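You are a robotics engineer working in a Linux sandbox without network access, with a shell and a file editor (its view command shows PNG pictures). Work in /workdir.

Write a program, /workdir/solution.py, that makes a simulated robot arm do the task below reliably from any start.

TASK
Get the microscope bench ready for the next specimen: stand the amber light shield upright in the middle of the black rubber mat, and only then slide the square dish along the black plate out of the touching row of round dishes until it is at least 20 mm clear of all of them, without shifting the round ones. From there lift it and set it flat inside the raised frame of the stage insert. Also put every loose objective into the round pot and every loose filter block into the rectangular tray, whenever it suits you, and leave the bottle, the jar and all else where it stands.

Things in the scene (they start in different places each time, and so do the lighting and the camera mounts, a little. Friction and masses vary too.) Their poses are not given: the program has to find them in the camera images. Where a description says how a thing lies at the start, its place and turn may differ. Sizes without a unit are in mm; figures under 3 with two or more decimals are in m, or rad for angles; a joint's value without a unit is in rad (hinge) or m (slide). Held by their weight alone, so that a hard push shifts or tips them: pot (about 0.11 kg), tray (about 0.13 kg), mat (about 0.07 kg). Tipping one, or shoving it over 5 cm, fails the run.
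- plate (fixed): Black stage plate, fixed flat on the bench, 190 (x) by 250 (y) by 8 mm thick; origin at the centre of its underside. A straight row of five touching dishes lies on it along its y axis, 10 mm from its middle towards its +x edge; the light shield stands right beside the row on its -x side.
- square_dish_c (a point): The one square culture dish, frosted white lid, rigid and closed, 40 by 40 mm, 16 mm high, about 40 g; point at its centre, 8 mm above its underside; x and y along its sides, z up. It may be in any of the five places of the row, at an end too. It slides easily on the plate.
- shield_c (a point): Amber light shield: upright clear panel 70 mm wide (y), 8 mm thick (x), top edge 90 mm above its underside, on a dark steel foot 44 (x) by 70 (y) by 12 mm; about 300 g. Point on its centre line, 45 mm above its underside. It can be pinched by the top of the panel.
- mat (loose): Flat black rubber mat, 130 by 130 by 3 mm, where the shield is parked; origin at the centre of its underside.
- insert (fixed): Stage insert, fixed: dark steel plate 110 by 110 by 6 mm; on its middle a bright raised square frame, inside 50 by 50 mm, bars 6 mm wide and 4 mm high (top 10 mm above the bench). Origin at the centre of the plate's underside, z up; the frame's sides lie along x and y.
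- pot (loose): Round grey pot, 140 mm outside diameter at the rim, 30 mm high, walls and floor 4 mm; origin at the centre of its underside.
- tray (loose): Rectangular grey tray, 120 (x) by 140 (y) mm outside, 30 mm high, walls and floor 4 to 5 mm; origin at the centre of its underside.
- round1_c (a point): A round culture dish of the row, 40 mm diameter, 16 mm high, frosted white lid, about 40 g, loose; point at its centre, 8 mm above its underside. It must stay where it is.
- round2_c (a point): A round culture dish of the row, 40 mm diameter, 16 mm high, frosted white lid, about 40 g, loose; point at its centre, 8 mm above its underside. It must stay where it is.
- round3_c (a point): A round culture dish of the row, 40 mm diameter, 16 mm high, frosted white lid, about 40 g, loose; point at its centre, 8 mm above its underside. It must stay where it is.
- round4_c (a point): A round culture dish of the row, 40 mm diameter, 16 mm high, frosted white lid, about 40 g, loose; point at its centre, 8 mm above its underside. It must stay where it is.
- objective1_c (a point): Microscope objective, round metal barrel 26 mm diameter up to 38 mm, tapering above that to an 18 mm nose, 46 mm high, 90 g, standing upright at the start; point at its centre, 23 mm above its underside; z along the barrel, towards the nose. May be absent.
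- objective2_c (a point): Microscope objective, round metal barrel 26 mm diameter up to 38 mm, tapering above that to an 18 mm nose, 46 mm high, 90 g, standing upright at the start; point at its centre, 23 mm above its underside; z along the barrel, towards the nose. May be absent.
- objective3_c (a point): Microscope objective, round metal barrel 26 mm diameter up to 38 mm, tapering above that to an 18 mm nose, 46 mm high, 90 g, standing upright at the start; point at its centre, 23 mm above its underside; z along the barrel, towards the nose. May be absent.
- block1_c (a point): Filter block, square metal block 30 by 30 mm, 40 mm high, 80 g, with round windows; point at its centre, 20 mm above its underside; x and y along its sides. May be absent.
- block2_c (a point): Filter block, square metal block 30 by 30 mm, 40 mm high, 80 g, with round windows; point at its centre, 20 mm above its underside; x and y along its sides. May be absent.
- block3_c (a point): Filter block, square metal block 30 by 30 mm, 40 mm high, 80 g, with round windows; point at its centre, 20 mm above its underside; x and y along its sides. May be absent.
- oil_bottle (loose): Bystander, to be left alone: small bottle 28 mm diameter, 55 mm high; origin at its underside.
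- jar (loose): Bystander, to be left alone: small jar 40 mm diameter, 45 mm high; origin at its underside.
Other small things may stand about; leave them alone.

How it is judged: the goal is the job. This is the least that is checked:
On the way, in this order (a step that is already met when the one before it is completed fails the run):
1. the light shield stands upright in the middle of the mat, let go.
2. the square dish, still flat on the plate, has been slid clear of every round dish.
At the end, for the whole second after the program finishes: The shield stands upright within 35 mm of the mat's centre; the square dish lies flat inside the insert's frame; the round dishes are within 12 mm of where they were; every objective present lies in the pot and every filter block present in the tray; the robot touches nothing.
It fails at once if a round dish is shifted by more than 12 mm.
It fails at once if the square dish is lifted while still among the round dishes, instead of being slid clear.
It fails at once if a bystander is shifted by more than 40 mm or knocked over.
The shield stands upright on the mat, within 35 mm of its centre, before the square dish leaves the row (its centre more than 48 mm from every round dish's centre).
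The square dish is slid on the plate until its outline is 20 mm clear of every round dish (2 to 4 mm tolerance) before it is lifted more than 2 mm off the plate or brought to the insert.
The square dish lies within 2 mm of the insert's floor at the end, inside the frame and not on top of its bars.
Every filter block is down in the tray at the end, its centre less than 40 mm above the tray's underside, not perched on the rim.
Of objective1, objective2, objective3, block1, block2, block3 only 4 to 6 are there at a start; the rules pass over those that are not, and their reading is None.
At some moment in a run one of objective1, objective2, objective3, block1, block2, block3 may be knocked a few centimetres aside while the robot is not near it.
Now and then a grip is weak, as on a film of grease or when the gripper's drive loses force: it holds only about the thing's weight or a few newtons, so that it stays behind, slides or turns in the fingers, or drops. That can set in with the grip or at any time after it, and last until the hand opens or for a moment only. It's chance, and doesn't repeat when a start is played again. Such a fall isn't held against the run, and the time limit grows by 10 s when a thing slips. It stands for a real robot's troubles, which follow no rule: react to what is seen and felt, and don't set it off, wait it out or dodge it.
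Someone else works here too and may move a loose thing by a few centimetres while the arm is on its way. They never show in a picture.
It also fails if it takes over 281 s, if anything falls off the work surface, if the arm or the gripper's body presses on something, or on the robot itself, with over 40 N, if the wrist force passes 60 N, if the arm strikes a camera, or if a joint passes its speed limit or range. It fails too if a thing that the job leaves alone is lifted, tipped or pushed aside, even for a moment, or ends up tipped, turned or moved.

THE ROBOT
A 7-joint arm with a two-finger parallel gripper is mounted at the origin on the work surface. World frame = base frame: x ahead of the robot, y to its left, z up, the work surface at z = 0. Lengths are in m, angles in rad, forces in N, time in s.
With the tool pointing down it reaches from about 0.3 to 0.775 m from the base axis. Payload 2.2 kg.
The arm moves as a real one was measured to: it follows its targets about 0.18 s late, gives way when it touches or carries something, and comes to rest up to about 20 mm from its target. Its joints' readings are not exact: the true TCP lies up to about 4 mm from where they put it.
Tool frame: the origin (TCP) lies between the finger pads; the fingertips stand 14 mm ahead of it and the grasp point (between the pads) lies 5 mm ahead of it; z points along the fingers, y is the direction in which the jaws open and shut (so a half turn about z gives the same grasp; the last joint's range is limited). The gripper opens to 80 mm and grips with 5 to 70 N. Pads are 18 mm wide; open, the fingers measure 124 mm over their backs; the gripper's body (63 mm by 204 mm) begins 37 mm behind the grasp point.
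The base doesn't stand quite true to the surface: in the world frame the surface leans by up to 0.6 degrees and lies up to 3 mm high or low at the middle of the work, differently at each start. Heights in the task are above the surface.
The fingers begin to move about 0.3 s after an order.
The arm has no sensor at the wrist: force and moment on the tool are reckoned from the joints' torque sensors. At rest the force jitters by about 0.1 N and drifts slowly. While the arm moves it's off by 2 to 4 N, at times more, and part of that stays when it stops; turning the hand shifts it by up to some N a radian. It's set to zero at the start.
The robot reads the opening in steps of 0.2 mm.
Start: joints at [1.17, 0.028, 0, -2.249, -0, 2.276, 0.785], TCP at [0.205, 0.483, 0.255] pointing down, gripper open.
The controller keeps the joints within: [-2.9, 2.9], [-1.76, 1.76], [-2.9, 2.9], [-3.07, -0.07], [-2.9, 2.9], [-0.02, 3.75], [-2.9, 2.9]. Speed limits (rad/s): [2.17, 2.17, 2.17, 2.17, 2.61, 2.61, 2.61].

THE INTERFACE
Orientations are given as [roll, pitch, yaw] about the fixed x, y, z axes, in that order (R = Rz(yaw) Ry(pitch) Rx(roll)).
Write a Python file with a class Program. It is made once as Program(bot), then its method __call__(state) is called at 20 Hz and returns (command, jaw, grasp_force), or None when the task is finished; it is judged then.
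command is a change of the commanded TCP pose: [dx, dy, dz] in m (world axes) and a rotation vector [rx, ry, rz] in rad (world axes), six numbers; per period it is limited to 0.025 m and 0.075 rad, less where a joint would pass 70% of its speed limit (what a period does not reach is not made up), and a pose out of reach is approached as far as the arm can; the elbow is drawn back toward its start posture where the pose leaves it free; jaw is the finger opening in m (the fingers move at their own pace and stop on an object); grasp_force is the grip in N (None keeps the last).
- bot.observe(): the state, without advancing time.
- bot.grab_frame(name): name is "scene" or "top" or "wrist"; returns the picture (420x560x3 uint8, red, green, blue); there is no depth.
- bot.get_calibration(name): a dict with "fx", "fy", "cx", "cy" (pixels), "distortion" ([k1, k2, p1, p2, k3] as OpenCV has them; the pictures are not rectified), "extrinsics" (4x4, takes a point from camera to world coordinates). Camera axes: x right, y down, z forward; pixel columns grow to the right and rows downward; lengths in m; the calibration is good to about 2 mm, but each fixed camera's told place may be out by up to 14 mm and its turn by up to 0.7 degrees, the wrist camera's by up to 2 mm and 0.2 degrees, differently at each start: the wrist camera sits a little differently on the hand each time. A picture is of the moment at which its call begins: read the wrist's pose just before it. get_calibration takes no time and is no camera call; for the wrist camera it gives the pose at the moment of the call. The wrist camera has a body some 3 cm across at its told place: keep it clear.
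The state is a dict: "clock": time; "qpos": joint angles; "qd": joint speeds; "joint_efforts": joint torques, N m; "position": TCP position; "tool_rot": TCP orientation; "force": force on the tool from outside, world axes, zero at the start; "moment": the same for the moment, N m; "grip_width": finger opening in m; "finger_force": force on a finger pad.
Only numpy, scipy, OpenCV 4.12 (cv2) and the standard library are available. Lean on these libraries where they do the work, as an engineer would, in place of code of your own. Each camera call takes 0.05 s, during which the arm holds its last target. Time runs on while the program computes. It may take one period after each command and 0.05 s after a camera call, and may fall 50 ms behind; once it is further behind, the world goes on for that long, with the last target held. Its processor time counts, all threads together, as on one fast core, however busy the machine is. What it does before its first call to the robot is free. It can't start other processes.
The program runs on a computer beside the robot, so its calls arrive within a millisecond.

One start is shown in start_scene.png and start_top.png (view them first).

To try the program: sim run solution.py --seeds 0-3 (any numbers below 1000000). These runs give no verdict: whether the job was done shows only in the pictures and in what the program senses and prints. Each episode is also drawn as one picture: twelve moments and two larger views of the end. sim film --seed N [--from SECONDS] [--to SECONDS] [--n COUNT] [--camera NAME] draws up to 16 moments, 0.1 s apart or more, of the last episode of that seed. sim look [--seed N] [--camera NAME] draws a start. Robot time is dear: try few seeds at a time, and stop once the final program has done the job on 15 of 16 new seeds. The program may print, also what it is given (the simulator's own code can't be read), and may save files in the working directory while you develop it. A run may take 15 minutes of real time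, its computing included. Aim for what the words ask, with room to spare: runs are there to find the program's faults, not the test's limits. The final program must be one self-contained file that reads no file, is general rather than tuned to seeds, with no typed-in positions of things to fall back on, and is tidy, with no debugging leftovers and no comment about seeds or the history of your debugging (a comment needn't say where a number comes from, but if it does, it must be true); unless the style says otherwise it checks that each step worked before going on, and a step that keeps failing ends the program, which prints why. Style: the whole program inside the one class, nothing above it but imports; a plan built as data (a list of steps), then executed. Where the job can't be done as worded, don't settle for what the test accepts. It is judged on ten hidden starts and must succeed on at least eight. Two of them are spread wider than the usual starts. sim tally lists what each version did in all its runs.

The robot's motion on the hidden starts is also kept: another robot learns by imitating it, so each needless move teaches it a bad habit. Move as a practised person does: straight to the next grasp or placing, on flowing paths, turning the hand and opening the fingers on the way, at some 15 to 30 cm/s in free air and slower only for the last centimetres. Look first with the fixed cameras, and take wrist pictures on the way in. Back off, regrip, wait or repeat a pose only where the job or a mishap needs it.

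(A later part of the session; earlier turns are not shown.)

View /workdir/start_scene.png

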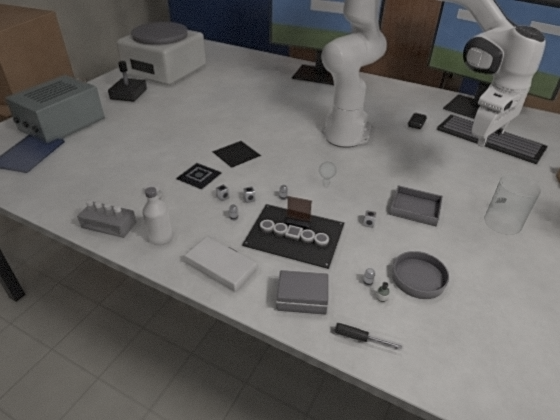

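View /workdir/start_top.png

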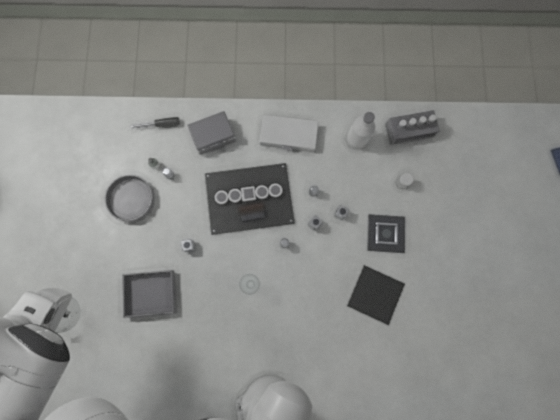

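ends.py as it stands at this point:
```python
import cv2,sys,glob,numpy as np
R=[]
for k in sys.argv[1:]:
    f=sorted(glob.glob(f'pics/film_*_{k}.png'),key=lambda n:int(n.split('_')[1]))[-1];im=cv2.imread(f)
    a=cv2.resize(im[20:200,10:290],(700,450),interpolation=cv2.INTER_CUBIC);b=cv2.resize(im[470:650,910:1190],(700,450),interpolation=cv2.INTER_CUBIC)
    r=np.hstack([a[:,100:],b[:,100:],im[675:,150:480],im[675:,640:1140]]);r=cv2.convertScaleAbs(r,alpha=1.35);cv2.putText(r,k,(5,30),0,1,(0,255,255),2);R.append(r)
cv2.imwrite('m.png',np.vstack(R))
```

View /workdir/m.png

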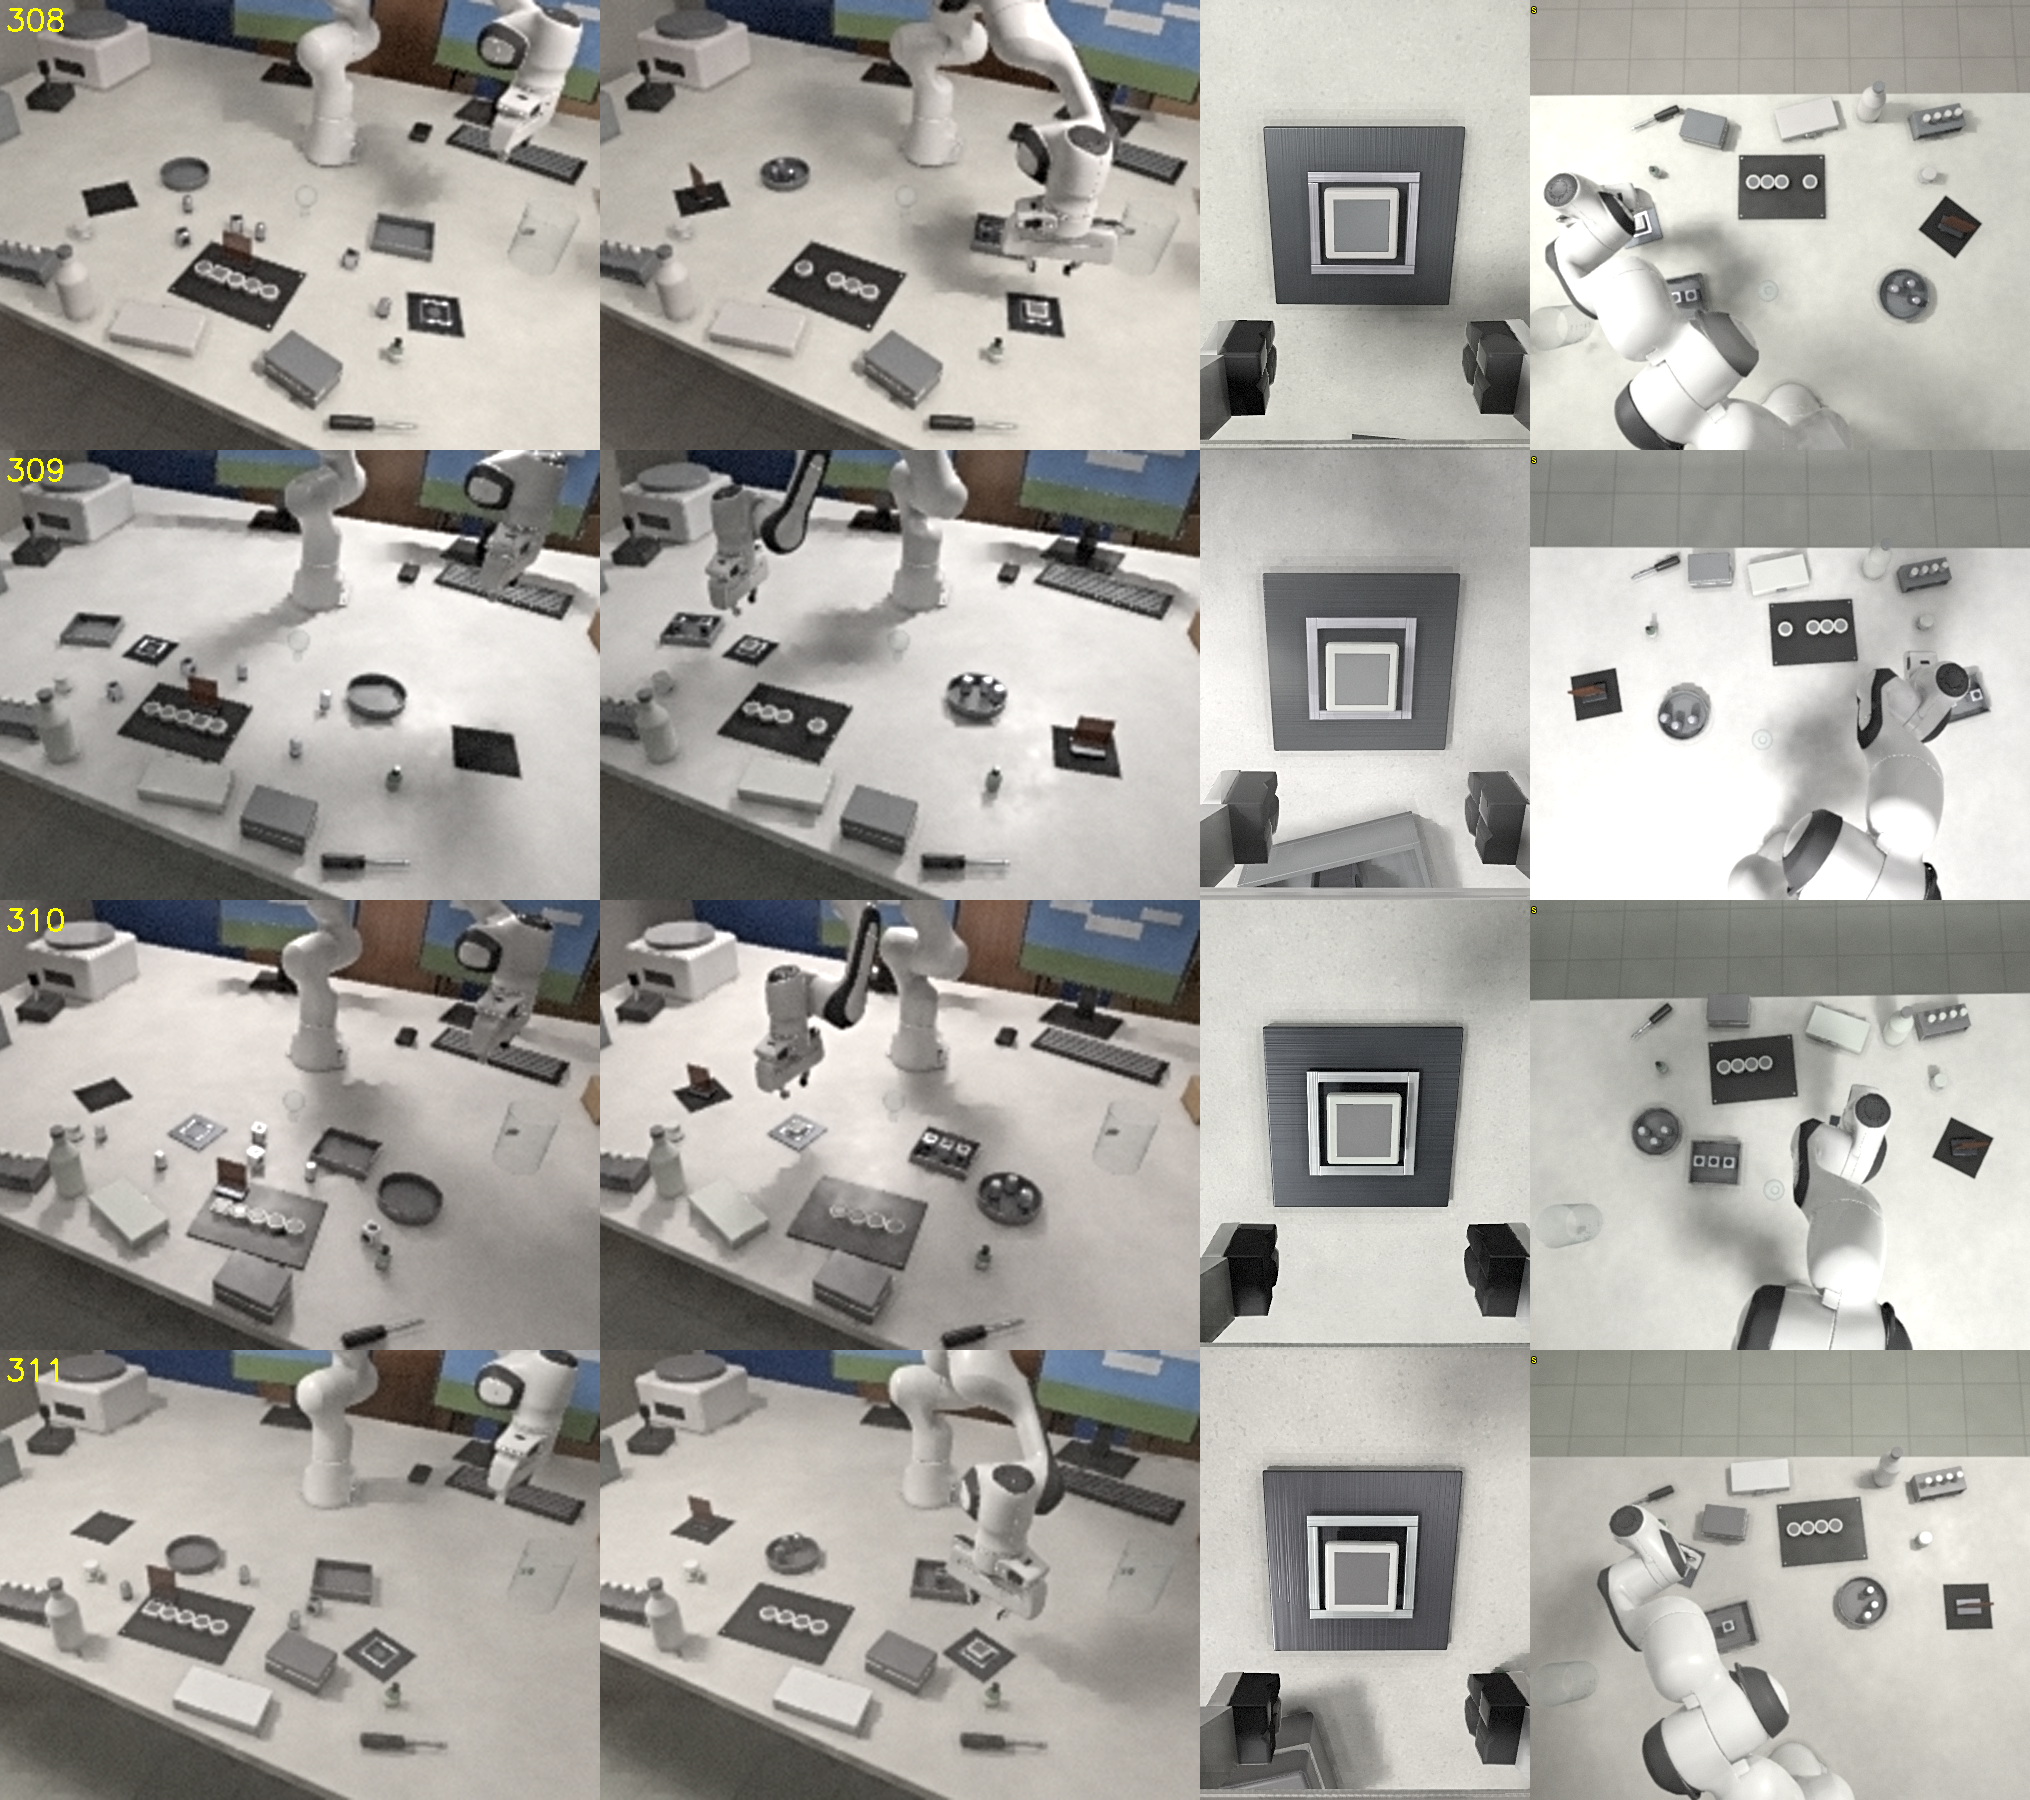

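```bash
cd /workdir && sim run solution.py --seeds 312-315 | grep -v drawn; sim tally; python3 ends.py 312 313 314 315
```

```text
seed 312: ran (69.77 s, 1.32 s of it while the program computed)
  peaks (forces smoothed over 0.04 s; joint_speed as a share of its limit): {'wrist_N': 9.2, 'joint_speed': 0.66}; upsets: ['mat was moved 31 mm at 5.6 s', 'objective2 knocked at 23.4 s']
  printed:
    In place: dish, shield, block, block, block, objective, objective, objective
seed 313: ran (52.58 s, 1.28 s of it while the program computed)
  peaks (forces smoothed over 0.04 s; joint_speed as a share of its limit): {'wrist_N': 8.28, 'joint_speed': 0.64}; upsets: ['mat was moved 16 mm at 6.8 s']
  printed:
    In place: dish, shield, block, block, objective, objective
seed 314: stopped at 18.52 s: the arm or the gripper's body pressed on something with over 40 N (gripper body/arm wrist3 on wash_bottle_c3) (18.52 s, 1.18 s of it while the program computed)
  peaks (forces smoothed over 0.04 s; joint_speed as a share of its limit): {'wrist_N': 42.15, 'joint_speed': 0.61}; upsets: ['mat was moved 18 mm at 6.9 s']
seed 315: ran (67.59 s, 1.44 s of it while the program computed)
  peaks (forces smoothed over 0.04 s; joint_speed as a share of its limit): {'wrist_N': 12.62, 'joint_speed': 0.63}; upsets: ['block1 knocked at 58.1 s']
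  printed:
    In place: dish, shield, block, block, block, objective, objective, objective
4 run
versions 1-1: 2 runs
version 2, still.py: 40 runs, on seeds 0-39; peak wrist force 0 N, highest fall 0 mm, largest shift of a thing to be left alone 0 mm
version 3, ctl.py: 1 runs, on seeds 0; peak wrist force 9 N, highest fall 0 mm, largest shift of a thing to be left alone 0 mm
version 4, dev.py: 1 runs, on seeds 0; peak wrist force 8 N, highest fall 3 mm, largest shift of a thing to be left alone 4 mm
version 5, dev.py: 3 runs, on seeds 0-2; peak wrist force 17 N, highest fall 0 mm, largest shift of a thing to be left alone 13 mm
version 6, dev.py: 4 runs, on seeds 2-5; peak wrist force 11 N, highest fall 12 mm, largest shift of a thing to be left alone 116 mm
version 7, sl.py: 2 runs, on seeds 2,5; peak wrist force 19 N, highest fall 2 mm, largest shift of a thing to be left alone 3 mm
version 8, dev.py: 4 runs, on seeds 5,18-19,32; peak wrist force 27 N, highest fall 4 mm, largest shift of a thing to be left alone 1 mm
version 9, dev.py: 3 runs, on seeds 6-8; peak wrist force 10 N, highest fall 62 mm, largest shift of a thing to be left alone 0 mm
version 10, solution.py: 12 runs, on seeds 100-111; peak wrist force 15 N, highest fall 9 mm, largest shift of a thing to be left alone 1 mm
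version 11, still.py: 69 runs, on seeds 109,200-267; peak wrist force 0 N, highest fall 0 mm, largest shift of a thing to be left alone 0 mm
version 12, dev.py: 4 runs, on seeds 109,208,240,259; peak wrist force 20 N, highest fall 0 mm, largest shift of a thing to be left alone 2 mm
version 13, solution.py as it stands: 16 runs, on seeds 300-315; peak wrist force 42 N, highest fall 17 mm, largest shift of a thing to be left alone 1 mm
```

View /workdir/m.png

```bash
cd /workdir && cat solution.py | sed -n 1,620p
```

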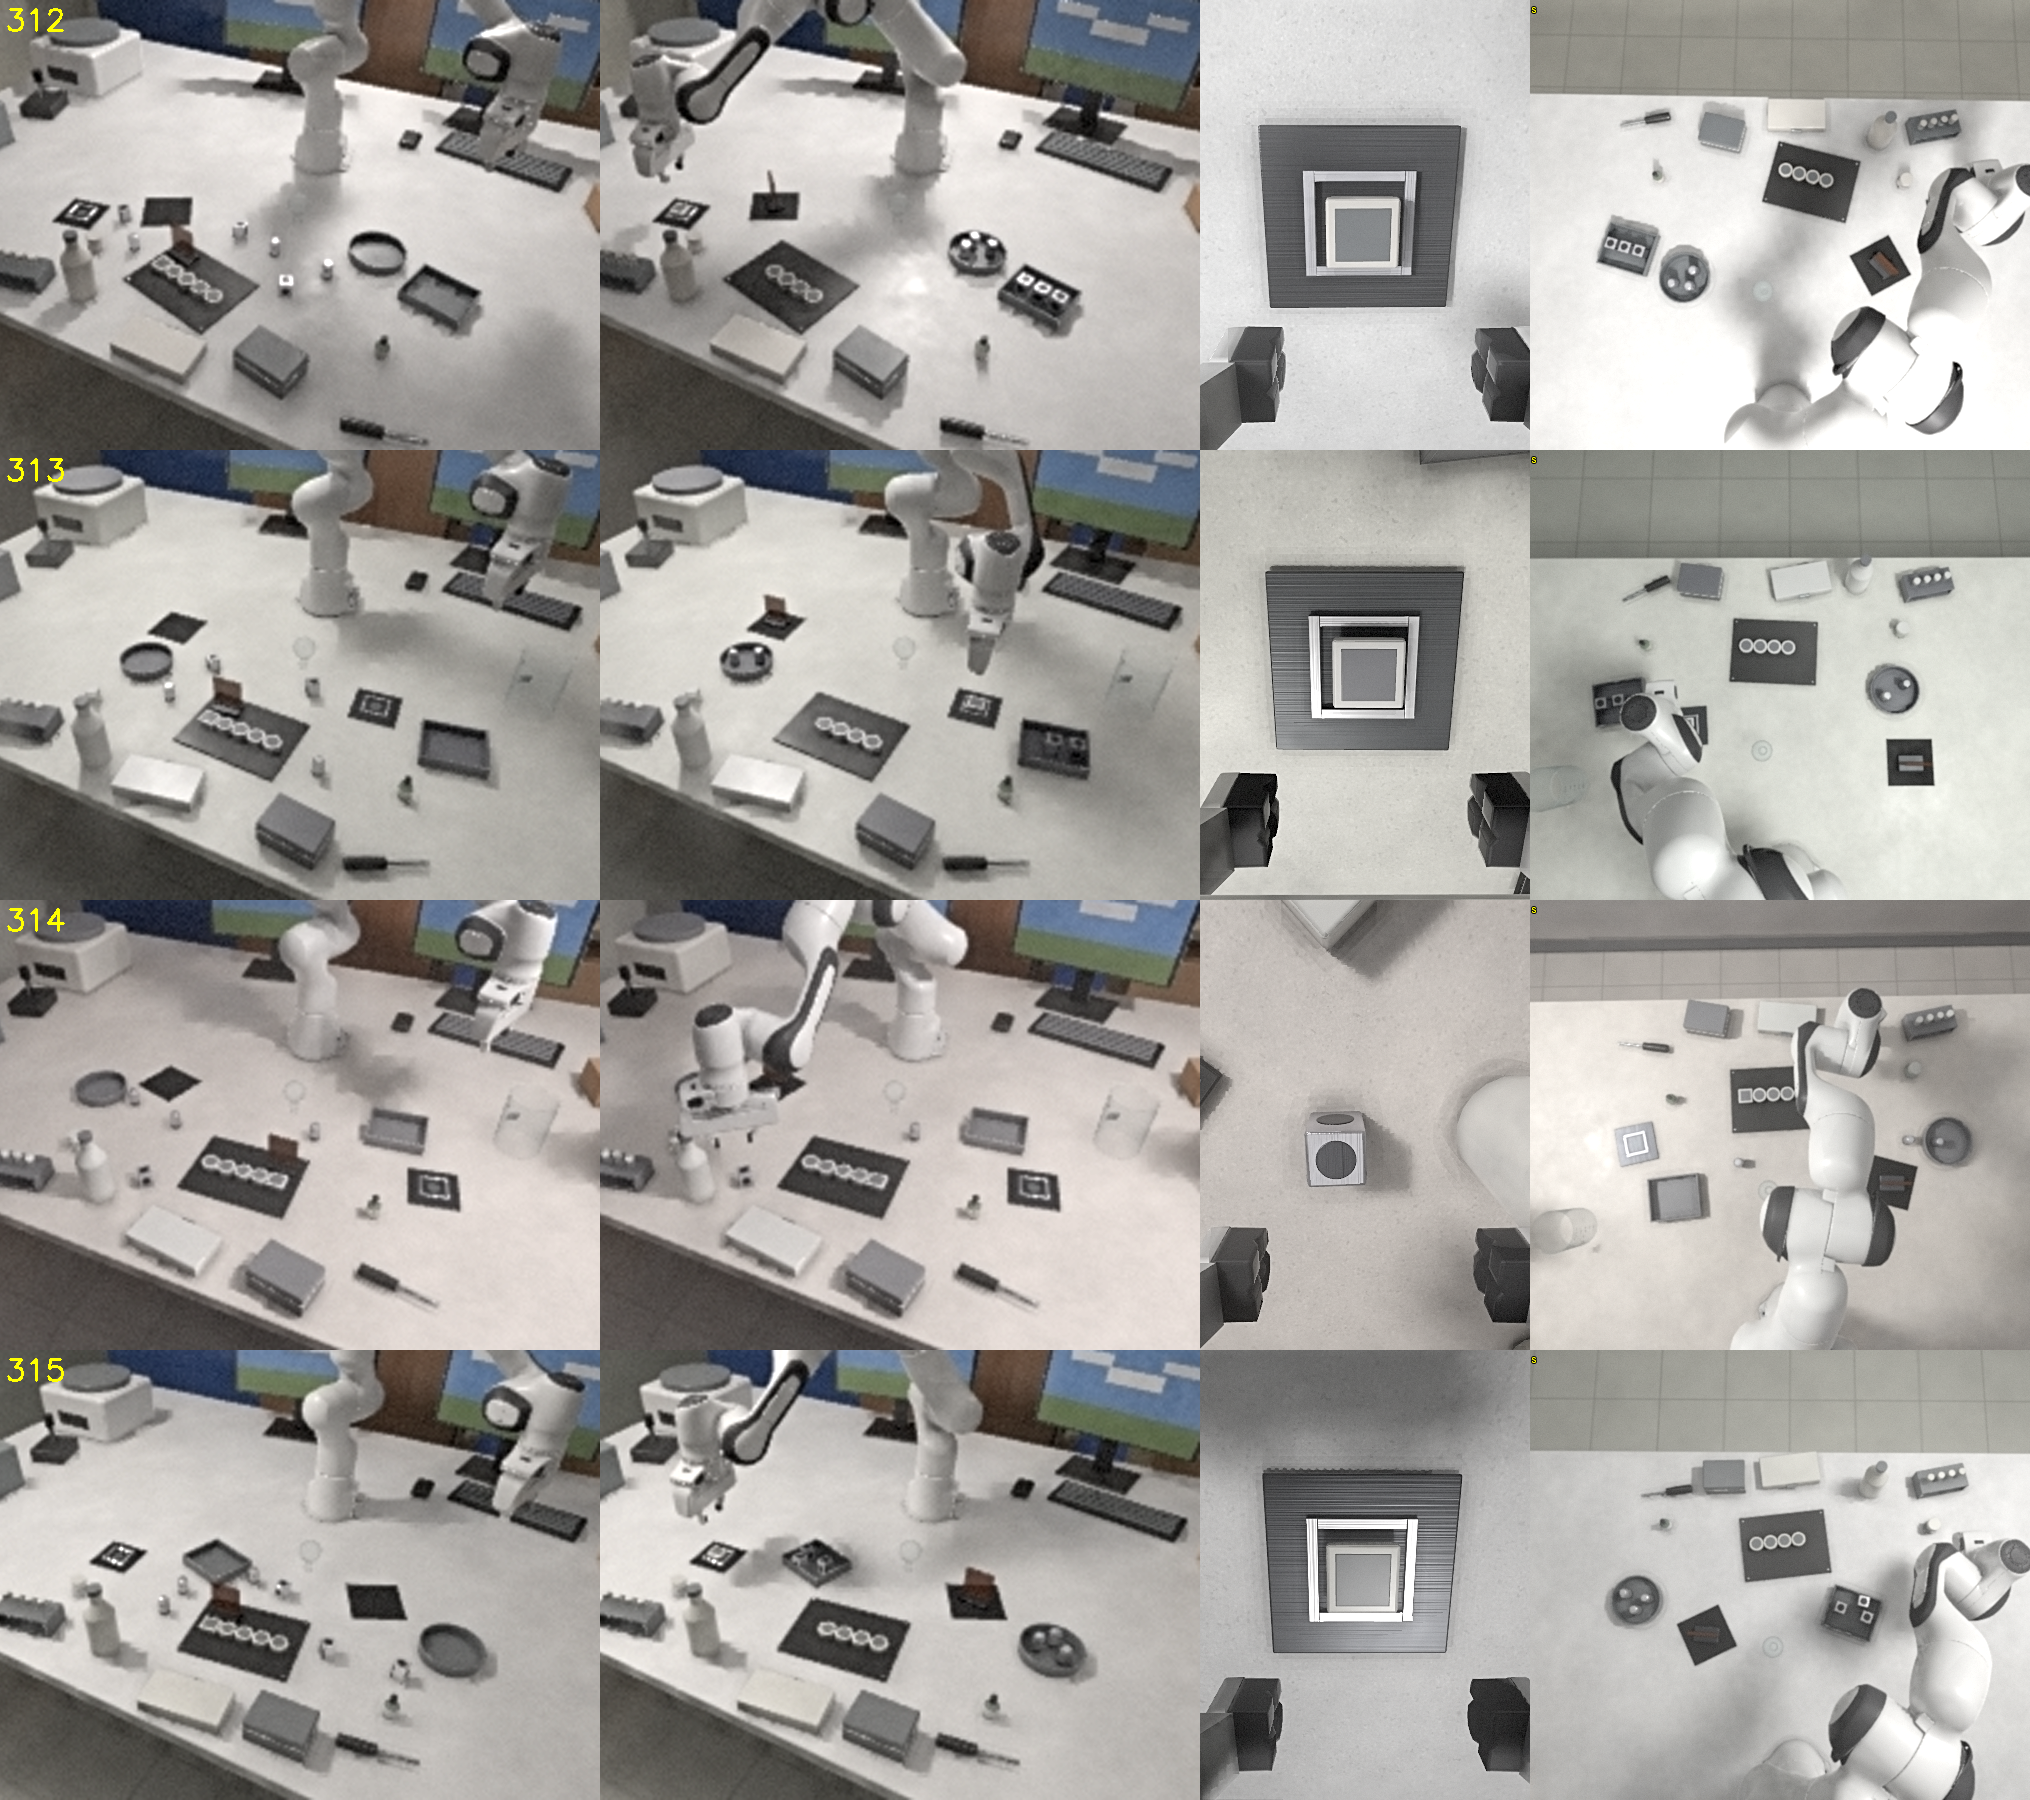

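```text
import itertools

import cv2
import numpy as np
from scipy import fft
from scipy.optimize import least_squares
from scipy.spatial.transform import Rotation


class Program:
    """Readies the microscope bench: shield to mat, parts to pot and tray, square dish to insert.

    The fixed cameras survey the bench once and the plan is built from that survey. On the way to
    each grasp or placing the wrist camera refits an edge model of the target. A pose is
    (x, y, z, yaw): of the underside for a thing, of the TCP for the hand, which always points down.
    """

    # Edge models in mm, z up from the underside. Each entry is (form, shade, sizes); shade is
    # +1 where the picture is brighter outside the edge, -1 where inside, 0 where it may be either.
    # rect: x, y, height; box (all visible edges) and slab (outline only): x, y, bottom, top;
    # disc and band (its near half): radius, height; barrel (its two sides): radius, bottom, top.
    SHAPES = {
        "plate": [("slab", 1, 190, 250, 0, 8)],
        "mat": [("slab", 1, 130, 130, 0, 3)],
        "insert": [("slab", 0, 110, 110, 0, 6), ("rect", -1, 62, 62, 10), ("rect", 1, 50, 50, 10)],
        "pot": [("disc", 1, 70, 30), ("disc", 1, 66, 30)],
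        "tray": [("rect", 0, 120, 140, 30), ("rect", 1, 112, 132, 30)],
        "distant tray": [("slab", 1, 120, 140, 0, 30), ("rect", 1, 111, 131, 30)],
        "shield": [("rect", 0, 44, 70, 12), ("box", 0, 8, 70, 12, 90)],
        "dish": [("rect", -1, 39.6, 39.6, 16), ("rect", 1, 30.2, 30.2, 16)],
        "round": [("disc", -1, 19.7, 16), ("disc", 1, 15, 16)],
        "objective": [("disc", 0, 8.5, 46), ("band", 0, 13, 30.5), ("band", -1, 13, 11), ("barrel", 0, 13, 2, 38)],
        "block": [("box", 0, 29, 29, 0, 40), ("disc", 1, 10, 40)],
        "lying block": [("box", 0, 39, 29, 0, 30)],
        "jar": [("disc", 0, 20, 45), ("barrel", 0, 20, 0, 45), ("band", 0, 20, 0)],
        "lid": [("disc", -1, 20, 45)],
        "nose": [("disc", -1, 8, 46)],
        "silhouette": [("disc", 0, 9, 46), ("barrel", 0, 13, 2, 38), ("band", 0, 13, 10), ("band", 0, 13, 0)],
    }
    # Length, width and height in m, and the turn after which the thing looks the same (0: round).
    BULK = {
        "plate": (0.190, 0.250, 0.008, np.pi), "mat": (0.130, 0.130, 0.003, np.pi / 2),
        "insert": (0.110, 0.110, 0.010, np.pi / 2), "pot": (0.140, 0.140, 0.030, 0),
        "tray": (0.120, 0.140, 0.030, np.pi), "shield": (0.044, 0.070, 0.090, np.pi),
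        "dish": (0.040, 0.040, 0.016, np.pi / 2), "round": (0.040, 0.040, 0.016, 0),
        "objective": (0.026, 0.026, 0.046, 0), "lying objective": (0.046, 0.026, 0.026, 2 * np.pi),
        "block": (0.030, 0.030, 0.040, np.pi / 2), "lying block": (0.040, 0.030, 0.030, np.pi),
        "bottle": (0.028, 0.028, 0.055, 0), "jar": (0.040, 0.040, 0.045, 0),
        "flask": (0.056, 0.056, 0.094, 0),
    }
    # Height of the surface that things rest on.
    FLOORS = {"plate": 0.008, "mat": 0.003, "insert": 0.006, "pot": 0.004, "tray": 0.004}
    # Gripped width, TCP height above the underside, grip force, and the step between usable hand yaws.
    GRIPS = {
        "shield": (0.008, 0.070, 50, np.pi), "dish": (0.040, 0.0205, 30, np.pi / 2),
        "objective": (0.026, 0.031, 30, np.pi / 12), "lying objective": (0.026, 0.020, 30, np.pi),
        "block": (0.030, 0.031, 30, np.pi / 2), "lying block": (0.030, 0.024, 30, np.pi),
    }
    HOMES = {"shield": "mat", "objective": "pot", "block": "tray", "dish": "insert"}

    PERIOD = 0.05
    FINGERTIP = 0.014       # below the TCP
    HEADROOM = 0.022        # kept above whatever is flown over
    CLUTTER_HEIGHT = 0.16   # assumed for things that are not recognised
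    ROW_GAP = 0.024         # the square dish counts as clear of the round ones from here on
    EASY_REACH = 0.72       # a container seen further out than this is likely to be something else
    ATTEMPTS = 5
    # Modified Denavit-Hartenberg rows (a, d, alpha) of the arm, the last one up to the TCP.
    LINKS = [(0, 0.333, 0), (0, 0, -90), (0, 0.316, 90), (0.0825, 0, 90), (-0.0825, 0.384, -90),
             (0, 0, 90), (0.088, 0.2054, 90)]
    # How far each joint's target is put ahead to overcome its friction, and its largest step per period.
    STICTION = np.array([2.9, 5.8, 1.4, 4.3, 17, 12, 19]) / 1000
    JOINT_STEP = np.array([0.064] * 4 + [0.078] * 3)

    class Setback(Exception):
        """A step did not work; the message says why."""

    class Thing:
        """What is known of one thing on the bench."""

        def __init__(self, kind, pose, doubtful=False):
            self.kind = self.shape = kind
            self.pose = np.array(pose, float)
            self.doubtful = doubtful
            self.lost = False
            self.seen_at = -np.inf
            self.misses = 0

    class View:
        """One picture with its camera pose, prepared for matching edge models."""

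        def __init__(self, calibration):
            self.pose = np.array(calibration["extrinsics"], float)
            self.fx, self.fy, self.cx, self.cy = (float(calibration[key]) for key in ("fx", "fy", "cx", "cy"))
            self.k1 = float(calibration["distortion"][0])
            self.free = np.ones((420, 560), np.float32)
            self.fields = {}
            self.searched = False

        def expose(self, picture, smoothing):
            red, green, blue = cv2.split(cv2.GaussianBlur(np.float32(picture), (0, 0), smoothing))
            self.light = (red + green + blue) / 3 + 25
            self.level = cv2.log(self.light)
            self.amber = 2 * (red - blue) / (red + blue + 50)
            self.green = (2 * green - red - blue) / (green + 25)

        def detail(self):
            return self.level - cv2.GaussianBlur(self.level, (0, 0), 2)

        @property
        def eye(self):
            return self.pose[:3, 3]

        def project(self, points, shifts=None):
            """Pixels of the points; with horizontal shifts given, one row of pixels for each shift."""
            local = np.moveaxis((points - self.eye) @ self.pose[:3, :3], -1, 0)
            if shifts is not None:
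                local = np.float32(local[:, None]) + np.float32(shifts @ self.pose[:2, :3]).T[..., None]
            x, y = local[:2] / np.maximum(local[2], 0.01)
            zoom = 1 + self.k1 * np.minimum(x * x + y * y, 1.5)
            return np.stack([x * zoom * self.fx + self.cx, y * zoom * self.fy + self.cy], axis=-1)

        @staticmethod
        def sample(image, pixels):
            return cv2.remap(image, np.float32(pixels), None, cv2.INTER_LINEAR)

        def hide(self, points):
            """Marks the part of the picture that a convex body covers."""
            hull = cv2.convexHull(np.int32(np.clip(self.project(points), -5000, 5000)))
            cv2.fillConvexPoly(self.free, hull, 0)

        @staticmethod
        def slopes(image):
            return [cv2.Sobel(image, cv2.CV_32F, *order, scale=0.125) for order in ((1, 0), (0, 1))]

        @classmethod
        def directions(cls, level, amber, faint):
            """Edge directions, as a doubled angle and as a plain one, saturating with contrast."""
            (x, y), (u, v) = cls.slopes(level), cls.slopes(amber)
            xx, yy = x * x + u * u, y * y + v * v
            power = xx + yy + faint ** 2
            root = np.sqrt(power)
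            return cv2.merge([(xx - yy) / power, 2 * (x * y + u * v) / power, x / root, y / root])

        def field(self, shrink):
            if shrink not in self.fields:
                scale = 1 / shrink
                level, amber, free = (cv2.resize(image, None, fx=scale, fy=scale, interpolation=cv2.INTER_AREA)
                                      for image in (self.level, self.amber, self.free))
                faint = 0.025 if shrink == 1 else 0.05
                self.fields[shrink] = self.directions(level, amber, faint) * free[..., None], free
            return self.fields[shrink]

    # ---------------------------------------------------------------- the plan

    def __init__(self, bot):
        cv2.setNumThreads(1)
        self.bot = bot
        self.things, self.heights, self.clutter = [], {}, np.zeros((0, 3))
        self.load, self.grip = None, np.zeros(4)
        self.jaw, self.force, self.regrips = 0.08, 30, 0
        self.looked_at, self.sightings = -np.inf, 0
        self.state = None
        self.script = self.work()

    def __call__(self, state):
        self.state = state
        command = next(self.script, None)
        return None if command is None else (command, self.jaw, self.force)

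    def work(self):
        try:
            self.survey()
            yield np.zeros(6)
            self.start_servo()
            plan = self.make_plan()
            for _ in range(3):
                for thing, home in plan:
                    yield from self.execute(thing, home)
                yield from self.retire()
                self.review()
                plan = self.make_plan()
                if not plan:
                    print("In place:", ", ".join(thing.kind for thing in self.things if thing.kind in self.HOMES))
                    return
            raise self.Setback("things keep turning up out of place")
        except self.Setback as setback:
            print("Stopped:", setback)

    def make_plan(self):
        """The steps still to do, as (thing, where it goes), in the order with the shortest trips.

        The dish is last, and the shield first but for the parts that it would hem in from the mat.
        """
        steps = [(thing, self.the(self.HOMES[thing.kind])) for thing in self.things
                 if thing.kind in self.HOMES and not self.at_home(thing)]
        shield, dish = ([step for step in steps if step[0].kind == kind] for kind in ("shield", "dish"))
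        parts = [step for step in steps if step not in shield + dish]
        early = [step for step in parts if shield and self.hemmed_in(step[0])]
        doubtful = [step for step in parts if step[0].doubtful and step not in early]
        others = [step for step in parts if step not in early + doubtful]

        def empty_travel(plan):
            starts = [self.aim] + [home.pose for _, home in plan]
            return sum(self.apart(start, thing.pose) for start, (thing, _) in zip(starts, plan))

        return min((early + shield + list(order) + doubtful + dish for order in itertools.permutations(others)),
                   key=empty_travel)

    def hemmed_in(self, part):
        """Whether the part is clearly harder to grasp with the shield on the mat than where it is now."""
        options, shield = np.array(self.grasps(part)), self.the("shield")
        parked = [self.outline(self.Thing("shield", self.the("mat").pose + [0, 0, 0, yaw])) for yaw in (0, np.pi / 2)]
        now, later = ((self.crowding(options, np.vstack([self.obstacles(part, shield), *panels])) + options[:, 5]).min()
                      for panels in ([self.outline(shield)], parked))
        return later > now + 0.004

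    def execute(self, thing, home):
        """Carries out one step, and tries again from wherever the thing is after a setback."""
        for _ in range(self.ATTEMPTS):
            try:
                if thing.lost:
                    yield from self.relocate(thing)
                if thing not in self.things or self.at_home(thing):
                    return
                if self.load is None:
                    yield from self.pick(thing)
                    if self.in_row(thing):
                        yield from self.slide_clear(thing)
                yield from self.place(thing, home)
                return
            except self.Setback as setback:
                reason = f"{thing.kind} to {home.kind}: {setback}"
                print(f"Setback at {self.state['clock']:.1f} s,", reason)
                if home.lost:
                    self.resurvey(home)
        raise self.Setback(f"no success in {self.ATTEMPTS} attempts, {reason}")

    def the(self, kind):
        return next(thing for thing in self.things if thing.kind == kind)

    def contents(self, home):
        return [thing for thing in self.things if self.HOMES.get(thing.kind) == home.kind and self.at_home(thing)]

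    def at_home(self, thing):
        home = self.the(self.HOMES[thing.kind])
        if thing.lost or thing is self.load:
            return False
        if thing.kind == "shield":
            return self.apart(thing.pose, home.pose) < 0.02
        if thing.kind == "dish":
            corners = self.outline(thing)[:, :2] - home.pose[:2]
            return abs(corners @ self.turn(home.pose[3])[:2, :2]).max() < 0.0255
        return self.outside(home, thing.pose[:2]) < -0.014

    # ---------------------------------------------------------------- the steps

    def pick(self, thing):
        if self.in_row(thing) and not self.at_home(self.the("shield")):
            raise self.Setback("the shield is not on the mat")
        self.force = self.GRIPS[thing.shape][2]
        yield from self.travel(thing, lambda: self.grasps(thing), 0.15)
        yield from self.grasp(thing)

    def grasps(self, thing):
        """Ways to grasp the thing, as (x, y, z, yaw, opening, drawback).

        Where room is short the fingers open less, and a block may be taken askew.
        """
        width, height, _, step = self.GRIPS[thing.shape]
        yaws = thing.pose[3] + np.pi / 2 + np.arange(0, 2 * np.pi - 0.01, step)
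        along_row = self.in_row(thing) * (abs(np.cos(yaws - self.the("plate").pose[3])) > 0.71)
        ways = [(0, 0.028, 0), (0, 0.016, 0.0012)]
        if thing.shape == "block":
            ways += [(-0.3, 0.028, 0.012), (0.3, 0.028, 0.012)]
        return [(*thing.pose[:2], thing.pose[2] + height, yaw + skew, width + spare, drawback + barred)
                for yaw, barred in zip(yaws, along_row) for skew, spare, drawback in ways]

    def grasp(self, thing):
        """Goes down the last stretch and closes the fingers, timed so that they move on arrival."""
        width, pushes, widths = self.GRIPS[thing.shape][0], [], []
        while not -0.002 < self.hand[2] - self.goal[2] < 0.008 or self.apart(self.hand, self.goal) > 0.004:
            if self.touching(pushes, 9) or len(pushes) > 60:
                thing.lost = True
                raise self.Setback("the fingers met something on the way down")
            yield self.steer(self.goal, 0.13, 0.2)
        self.jaw = 0.0
        while len(widths) < 9 or (self.weak() and len(widths) < 40 and np.ptp(widths[-4:]) > 0.0005):
            widths.append(self.state["grip_width"])
            yield self.steer(self.goal, 0.13, 0.2) if len(widths) < 8 or widths[-1] > width + 0.006 else self.hold()
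        twist, excess = thing.pose[3] - self.hand[3], self.state["grip_width"] - width
        skew = self.wrap(twist, np.pi / 2)
        if not -0.005 < excess < 0.005 + (width * abs(skew) if thing.shape == "block" else 0):
            thing.lost = True
            raise self.Setback(f"the fingers closed to {1000 * self.state['grip_width']:.0f} mm")
< truncated lines 296-343 >
...k("it met something on the way down")
        yield from self.let_go()
        if not self.at_home(thing):
            raise self.Setback("it is not in place after letting go")

    def hindrance(self, pose):
        """How far a shield parked in this pose reaches towards the places where the hand has yet to work."""
        plate, dish = self.the("plate"), self.the("dish")
        places = [thing.pose for thing in self.things
                  if thing.kind in ("insert", "tray") or (thing.kind == "block" and not self.at_home(thing))]
        places.append(dish.pose[:3] - 0.07 * self.turn(plate.pose[3])[:, 0])
        panel = self.outline(self.Thing("shield", pose))
        return 0.4 * sum(max(0, 0.125 - self.apart(panel.T, place).min()) for place in places)

    def lower(self, goal):
        """Lowers the load until it is felt to rest."""
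        below, pushes, waited = goal - [0, 0, 0.008, 0], [], 0
        while not self.touching(pushes, 4) and waited < 6:
            waited += self.aim[2] < below[2] + 0.001
            self.check_load()
            yield self.steer(below, np.clip(0.016 + 3 * (self.aim[2] - goal[2]), 0.025, 0.1), 0.2)

    def release(self, spare):
        """Opens the fingers by `spare`; returns as they begin to move."""
        thing, self.load = self.load, None
        thing.pose = self.held_pose()
        thing.pose[2] = self.support(thing.pose)
        closed = self.state["grip_width"]
        self.jaw = closed + spare
        self.hold()
        rest = self.aim.copy()
        for _ in range(30):
            yield self.steer(rest)
            if self.state["grip_width"] > closed + 0.0015:
                return
        raise self.Setback("the fingers do not open")

    def let_go(self):
        """Opens the fingers, rises clear of the thing and looks where it stands."""
        thing = self.load
        yield from self.release(0.014)
        top = thing.pose[2] + self.BULK[thing.shape][2] + self.FINGERTIP
        above = np.array([*self.hand[:2], top + 0.06, self.aim[3]])
        for rise in (-0.004, 0.025, 0.05):
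            while self.hand[2] < top + rise:
                yield self.steer(above, 0.18)
            if self.sight(self.wrist_view(), thing, 0.02):
                return
        thing.lost = True

    def regrip(self):
        """Answers a grip that has gone weak: sets the load down nearby, if there is room, and grips anew."""
        thing, spot = self.load, self.resting_spot()
        if spot is None:
            return
        while self.apart(self.aim, spot) > 0.004 or self.aim[2] > spot[2] + 0.03:
            self.check_load()
            if not self.weak():
                return
            yield self.steer(spot if self.apart(self.aim, spot) < 0.015 else [*spot[:2], self.aim[2], spot[3]])
        print(f"Weak grip on the {thing.kind} at {self.state['clock']:.1f} s: gripping it anew")
        self.regrips += 1
        if max(self.hand[2], self.aim[2]) > spot[2] + 0.001:
            yield from self.lower(spot)
        yield from self.release(0.012)
        self.goal = np.array([*self.hand[:2], thing.pose[2] + self.GRIPS[thing.shape][1], self.aim[3]])
        yield from self.grasp(thing)

    def resting_spot(self):
        """A hand pose that puts the load down where it came from or on level, free ground just ahead."""
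        if self.apart(self.hand, self.load.pose) < 0.008:
            return np.array([*self.hand[:2], self.load.pose[2] - self.grip[2], self.aim[3]])
        remaining = self.apart(self.aim, self.goal)
        stop = self.velocity[:2] @ self.velocity[:2] / 0.8
        for ahead in np.arange(stop, min(stop + 0.08, remaining - 0.06), 0.01):
            spot = self.aim + (self.goal - self.aim) * [1, 1, 0, 0] * ahead / remaining
            spot[2] = self.support(spot) - self.grip[2]
            gaps, tops = self.hand_gaps(spot[None], self.GRIPS[self.load.shape][0] + 0.012, self.surroundings())
            margin = np.hypot(*self.BULK[self.load.shape][:2]) / 2 + 0.008
            level = all(abs(self.outside(thing, spot)) > margin if thing.kind in ("plate", "mat")
                        else self.outside(thing, spot) > margin for thing in self.things if thing.kind in self.FLOORS)
            if level and not ((gaps < 0.028) & (tops > spot[2] - 0.01)).any():
                return spot
        return None

    def retire(self):
        """Ends with the hand raised and at rest."""
        above = np.array([*self.aim[:2], max(self.aim[2], 0.14), self.aim[3]])
        while self.hand[2] < above[2] - 0.005:
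            yield self.steer(above, 0.2)

    def relocate(self, thing):
        """Finds a thing that fell or was moved: near the hand first, then where the bench has changed."""
        self.jaw = 0.08
        spots = [thing.pose[:2].copy()]
        for tries in range(4):
            if tries == 1:
                spots += self.changes()
            if tries >= len(spots):
                break
            thing.pose[:2] = spots[tries]
            self.goal = np.array([*spots[tries], 0.16, self.usable_yaw(self.aim[3], spots[tries])])
            self.goal[:2] *= np.clip(np.hypot(*spots[tries]), 0.32, 0.74) / np.hypot(*spots[tries])
            while self.apart(self.hand, self.goal) > 0.02 or self.hand[2] < 0.14:
                yield self.fly(self.goal, 0.16, 0, 0.16)
            for _ in range(2):
                if self.rediscover(self.wrist_view(), thing):
                    return
                yield self.steer(self.goal)
            if thing.doubtful:
                self.dismiss(thing)
                return
        raise self.Setback("it cannot be found")

    def weak(self):
        return self.state["finger_force"] < 0.5 * self.force

    def check_load(self):
        if self.load and self.state["grip_width"] < self.GRIPS[self.load.shape][0] - 0.005:
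            thing, self.load = self.load, None
            thing.pose, thing.lost = self.held_pose(), True
            raise self.Setback("it slipped from the fingers")

    def touching(self, pushes, limit):
        """Whether the upward force has risen by `limit` above its earlier readings in `pushes`."""
        pushes.append(self.state["force"][2])
        return len(pushes) > 3 and pushes[-1] - np.median(pushes[:-2]) > limit

    def held_pose(self):
        return self.hand + [*(self.turn(self.hand[3]) @ self.grip[:3]), self.grip[3]]

    def in_row(self, thing):
        return thing.kind == "dish" and self.row_gap(thing.pose) < self.ROW_GAP

    def row_gap(self, pose):
        """Distance from the outline of a square dish at this place to the nearest round dish."""
        rounds = np.array([thing.pose[:2] for thing in self.things if thing.kind == "round"])
        local = abs((rounds - pose[:2]) @ self.turn(self.the("plate").pose[3])[:2, :2])
        return np.linalg.norm(np.maximum(local - 0.02, 0), axis=1).min() - 0.02

    # ---------------------------------------------------------------- paths

    def travel(self, target, options, cruise):
        """Flies to the best of the options, watching the target, until committed to the last centimetres."""
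        deadline = self.state["clock"] + 20
        target.misses, confirmed, choice = 0, False, self.choose(options(), None, target)
        while True:
            self.check_load()
            *goal, opening, _ = options()[choice]
            self.goal = np.array([*goal[:3], self.usable_yaw(goal[3], goal)])
            if self.load and self.weak() and self.regrips < 2:
                regrips = self.regrips
                yield from self.regrip()
                if self.regrips > regrips:
                    continue
            if self.load is None and self.apart(self.aim, self.goal) < 0.25:
                self.jaw = opening
            lowest = self.grip[2] if self.load else -self.FINGERTIP
            brink = max(target.pose[2] + self.BULK[target.shape][2] - lowest + 0.012, self.goal[2] + 0.03)
            miss = max(self.apart(self.aim, self.goal), self.apart(self.hand, self.goal) - 0.003,
                       0.06 * abs(self.aim[3] - self.goal[3]))
            lined_up = confirmed and miss < 0.004 and (self.load or self.state["grip_width"] > opening - 0.004)
            if lined_up and self.aim[2] < brink:
                return
            if target.misses >= 4 or self.state["clock"] > deadline:
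                target.lost = True
                raise self.Setback(f"the {target.kind} is not where it was expected")
            if lined_up:
                yield self.steer(self.goal, 0.14, 0.25)
            else:
                lookout = cruise + 0.015 * target.misses if target.misses else min(cruise, self.aim[2])
                yield self.fly(self.goal, cruise, miss, 0 if confirmed else lookout)
            if self.state["clock"] > self.looked_at + 0.27:
                before, misses = target.pose.copy(), target.misses
                if self.watch(target):
                    confirmed = miss < 0.12 and self.apart(before, target.pose) < 0.008
                    choice = self.choose(options(), choice, target)
                elif target.misses > 1 or (miss < 0.01 and not confirmed):
                    target.misses, confirmed = misses + 1, False
                if target not in self.things:
                    raise self.Setback("it is not a part")

    def fly(self, goal, cruise, miss, lookout):
        """One period of an arc: up clear of what is in the way, across, and down a slope to the goal."""
        length = max(self.apart(self.aim, goal), 0.1 * abs(goal[3] - self.aim[3]))
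        shares = np.linspace(0, 1, 2 + int(length / 0.015))
        path = self.aim + np.outer(shares, goal - self.aim)
        gaps, tops = self.hand_gaps(path, max(self.jaw, self.state["grip_width"]), self.surroundings())
        ground = self.bench(self.aim) + 0.014 - (self.grip[2] if self.load else -self.FINGERTIP)
        safe = np.where(gaps < 0.02, tops, ground).max(axis=(1, 2), initial=ground)
        hover = safe[-1] + self.HEADROOM
        height = max(safe.max() + self.HEADROOM, lookout, min(hover + 0.7 * miss, max(cruise, hover + 0.03)))
        blocked = shares[safe + 0.003 > self.aim[2]]
        waypoint = self.aim + (max(0, blocked[0] - shares[1]) if len(blocked) else 1) * (goal - self.aim)
        return self.steer([*waypoint[:2], height, waypoint[3]])

    def choose(self, options, previous, target):
        """Index of the option with room to spare, little turning and the least drawback."""
        options = np.array(options)
        options[:, 3] = [self.usable_yaw(option[3], option) for option in options]
        wrist = abs(options[:, 3] - np.arctan2(options[:, 1], options[:, 0]) - np.pi / 4)
        cost = options[:, 5] + 0.004 * abs(options[:, 3] - self.aim[3])
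        cost += 0.003 * np.maximum(wrist - 1.8, 0) + 0.2 * np.maximum(wrist - 2.5, 0)
        cost += self.crowding(options, self.obstacles(self.load or target))
        cost += 0.5 * self.crowding(options, self.clutter)
        if previous is not None:
            cost[previous] -= 0.004
        return cost.argmin()

    def crowding(self, options, points):
        """For each option, by how much the hand lacks comfortable room among the points."""
        room = np.ones(len(options))
        for opening in np.unique(options[:, 4]):
            same = options[:, 4] == opening
            gaps, tops = self.hand_gaps(options[same], opening, points)
            room[same] = np.maximum(gaps, options[same, 2, None, None] - tops).min(axis=(1, 2), initial=1)
        return np.maximum(0.016 - room, 0) + 2 * np.maximum(0.007 - room, 0)

    def usable_yaw(self, yaw, place):
        """The equivalent yaw that leaves the last joint nearest the middle of its range."""
        middle = np.arctan2(place[1], place[0]) + np.pi / 4
        return middle + self.wrap(yaw - middle, 2 * np.pi)

    def hand_gaps(self, poses, opening, points):
        """Horizontal gap from each part of the hand to each point, and the TCP height that just clears it."""
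        half = opening / 2
        # Centre x, y, half sizes x, y and underside, from the TCP: fingers, body, camera.
        parts = [(0, side * (half + thick / 2), 0.011, thick / 2, bottom)
                 for side in (-1, 1) for thick, bottom in ((0.014, -self.FINGERTIP), (0.022, 0.006))]
        parts += [(0, 0, 0.032, 0.102, 0.032), (0.066, 0.007, 0.02, 0.02, 0.058)]
        if self.load:
            sizes = abs(self.turn(self.grip[3])[:2, :2]) @ self.BULK[self.load.shape][:2] / 2
            parts.append((0, 0, *sizes, self.grip[2]))
        parts = np.array(parts, np.float32)
        low, high = poses[:, :2].min(axis=0) - 0.13, poses[:, :2].max(axis=0) + 0.13
        points = points[((points[:, :2] > low) & (points[:, :2] < high)).all(axis=1)]
        offsets = (points[:, 0] + 1j * points[:, 1]) - (poses[:, :1] + 1j * poses[:, 1:2])
        local = np.complex64(offsets * np.exp(-1j * poses[:, 3:4]))[..., None]
        x, y = abs(local.real - parts[:, 0]) - parts[:, 2], abs(local.imag - parts[:, 1]) - parts[:, 3]
        gaps = np.hypot(np.maximum(x, 0), np.maximum(y, 0)) + np.minimum(np.maximum(x, y), 0)
        return gaps, np.float32(points[:, 2:] - parts[:, 4])

    def obstacles(self, *ignored):
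        """Points along the top edges of the known things that stand up from the bench."""
        return np.vstack([self.outline(thing) for thing in self.things
                          if thing not in ignored and self.BULK[thing.shape][2] > 0.012])

    def surroundings(self):
        return np.vstack([self.obstacles(self.load), self.clutter])

    def outline(self, thing):
        """Points along the thing's top edge."""
        length, width, height, period = self.BULK[thing.shape]
        length = 0.016 if thing.kind == "shield" else length
        wall = 0.004 if thing.kind in ("pot", "tray") else 0
        angles = np.linspace(0, 2 * np.pi, 48 if wall else 16, endpoint=False)
        ring = np.c_[np.cos(angles), np.sin(angles), np.zeros(len(angles))]
        if period:
            ring /= abs(ring).max(axis=1, keepdims=True)
        ring = ring * [length / 2 - wall, width / 2 - wall, 0] + [0, 0, height]
        return thing.pose[:3] + ring @ self.turn(thing.pose[3]).T

    def outside(self, thing, places):
        """How far places lie outside the thing's footprint; negative inside."""
        length, width, _, period = self.BULK[thing.shape]
        local = (places[..., :2] - thing.pose[:2]) @ self.turn(thing.pose[3])[:2, :2]
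        if not period:
            return np.linalg.norm(local, axis=-1) - length / 2
        return (abs(local) - [length / 2, width / 2]).max(axis=-1)

    # ---------------------------------------------------------------- servo

    @property
    def hand(self):
        yaw = self.aim[3] + self.wrap(self.state["tool_rot"][2] - self.aim[3], 2 * np.pi)
        return np.array([*self.state["position"], yaw])

    def start_servo(self):
```

```bash
cd /workdir && sim film --seed 314 --from 16.5 --to 18.5 --n 6 --camera scene; grep -n "clutter" solution.py; sed -n '/def find_clutter/,/^    def [a-z_]*(self.*:$/p' solution.py | head -50; python3 -c "import ast;t=ast.parse(open('solution.py').read());print([type(n).__name__ for n in t.body])"
```

```text
picture: /workdir/pics/part_3_314.png
159:        self.things, self.heights, self.clutter = [], {}, np.zeros((0, 3))
547:        cost += 0.5 * self.crowding(options, self.clutter)
591:        return np.vstack([self.obstacles(self.load), self.clutter])
749:        self.clutter = np.vstack([self.clutter, self.outline(self.Thing("jar", pose))])
760:        self.clutter[:, :2] += shift
904:        self.find_clutter(top)
1047:    def find_clutter(self, top):
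1056:        self.clutter = np.vstack([self.clutter, chart[::2, ::2][marked[::2, ::2]] + [0, 0, self.CLUTTER_HEIGHT]])
    def find_clutter(self, top):
        """Takes whatever else shows detail from above, or is hidden by the arm, for a tall obstacle."""
        chart = self.chart(0.008)
        detail = cv2.blur(abs(top.detail()), (7, 7)) + 1 - top.free
        marked = top.sample(detail, top.project(chart + [0, 0, 0.04])) > 0.007
        for thing in self.things:
            shadow = 0 if thing.kind == "flask" else min(self.BULK[thing.shape][2], 0.05)
            marked &= self.outside(thing, chart) > 0.02 + shadow
        marked = cv2.morphologyEx(np.uint8(marked), cv2.MORPH_OPEN, np.ones((3, 3))) > 0
        self.clutter = np.vstack([self.clutter, chart[::2, ::2][marked[::2, ::2]] + [0, 0, self.CLUTTER_HEIGHT]])

    def changes(self):
['Import', 'Import', 'Import', 'ImportFrom', 'ImportFrom', 'ImportFrom', 'ClassDef']
```

View /workdir/pics/part_3_314.png

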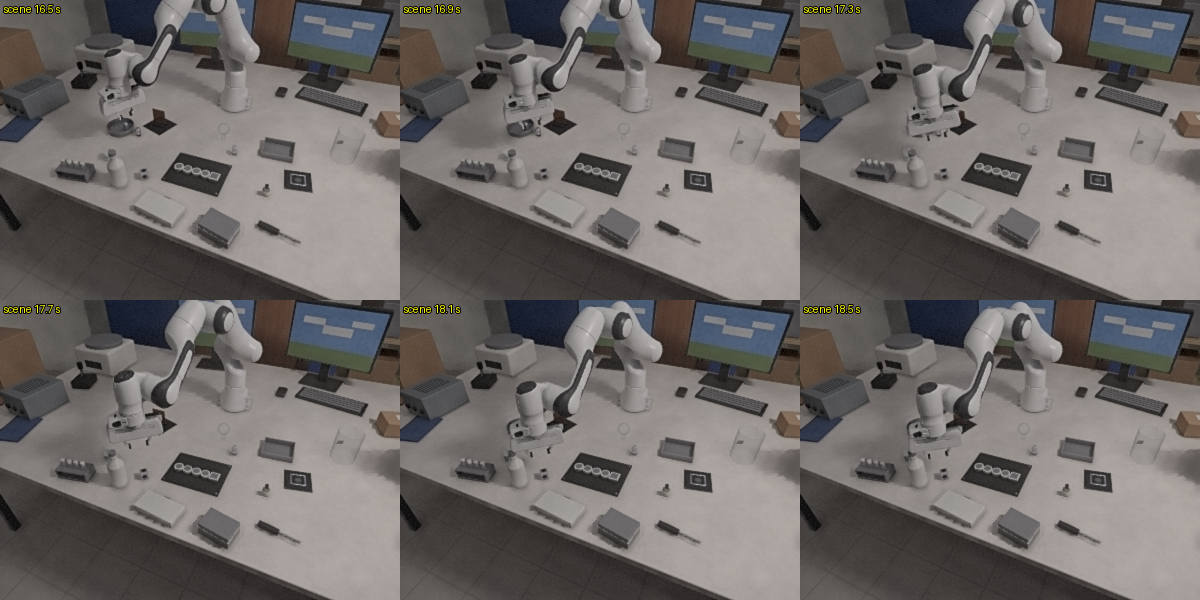

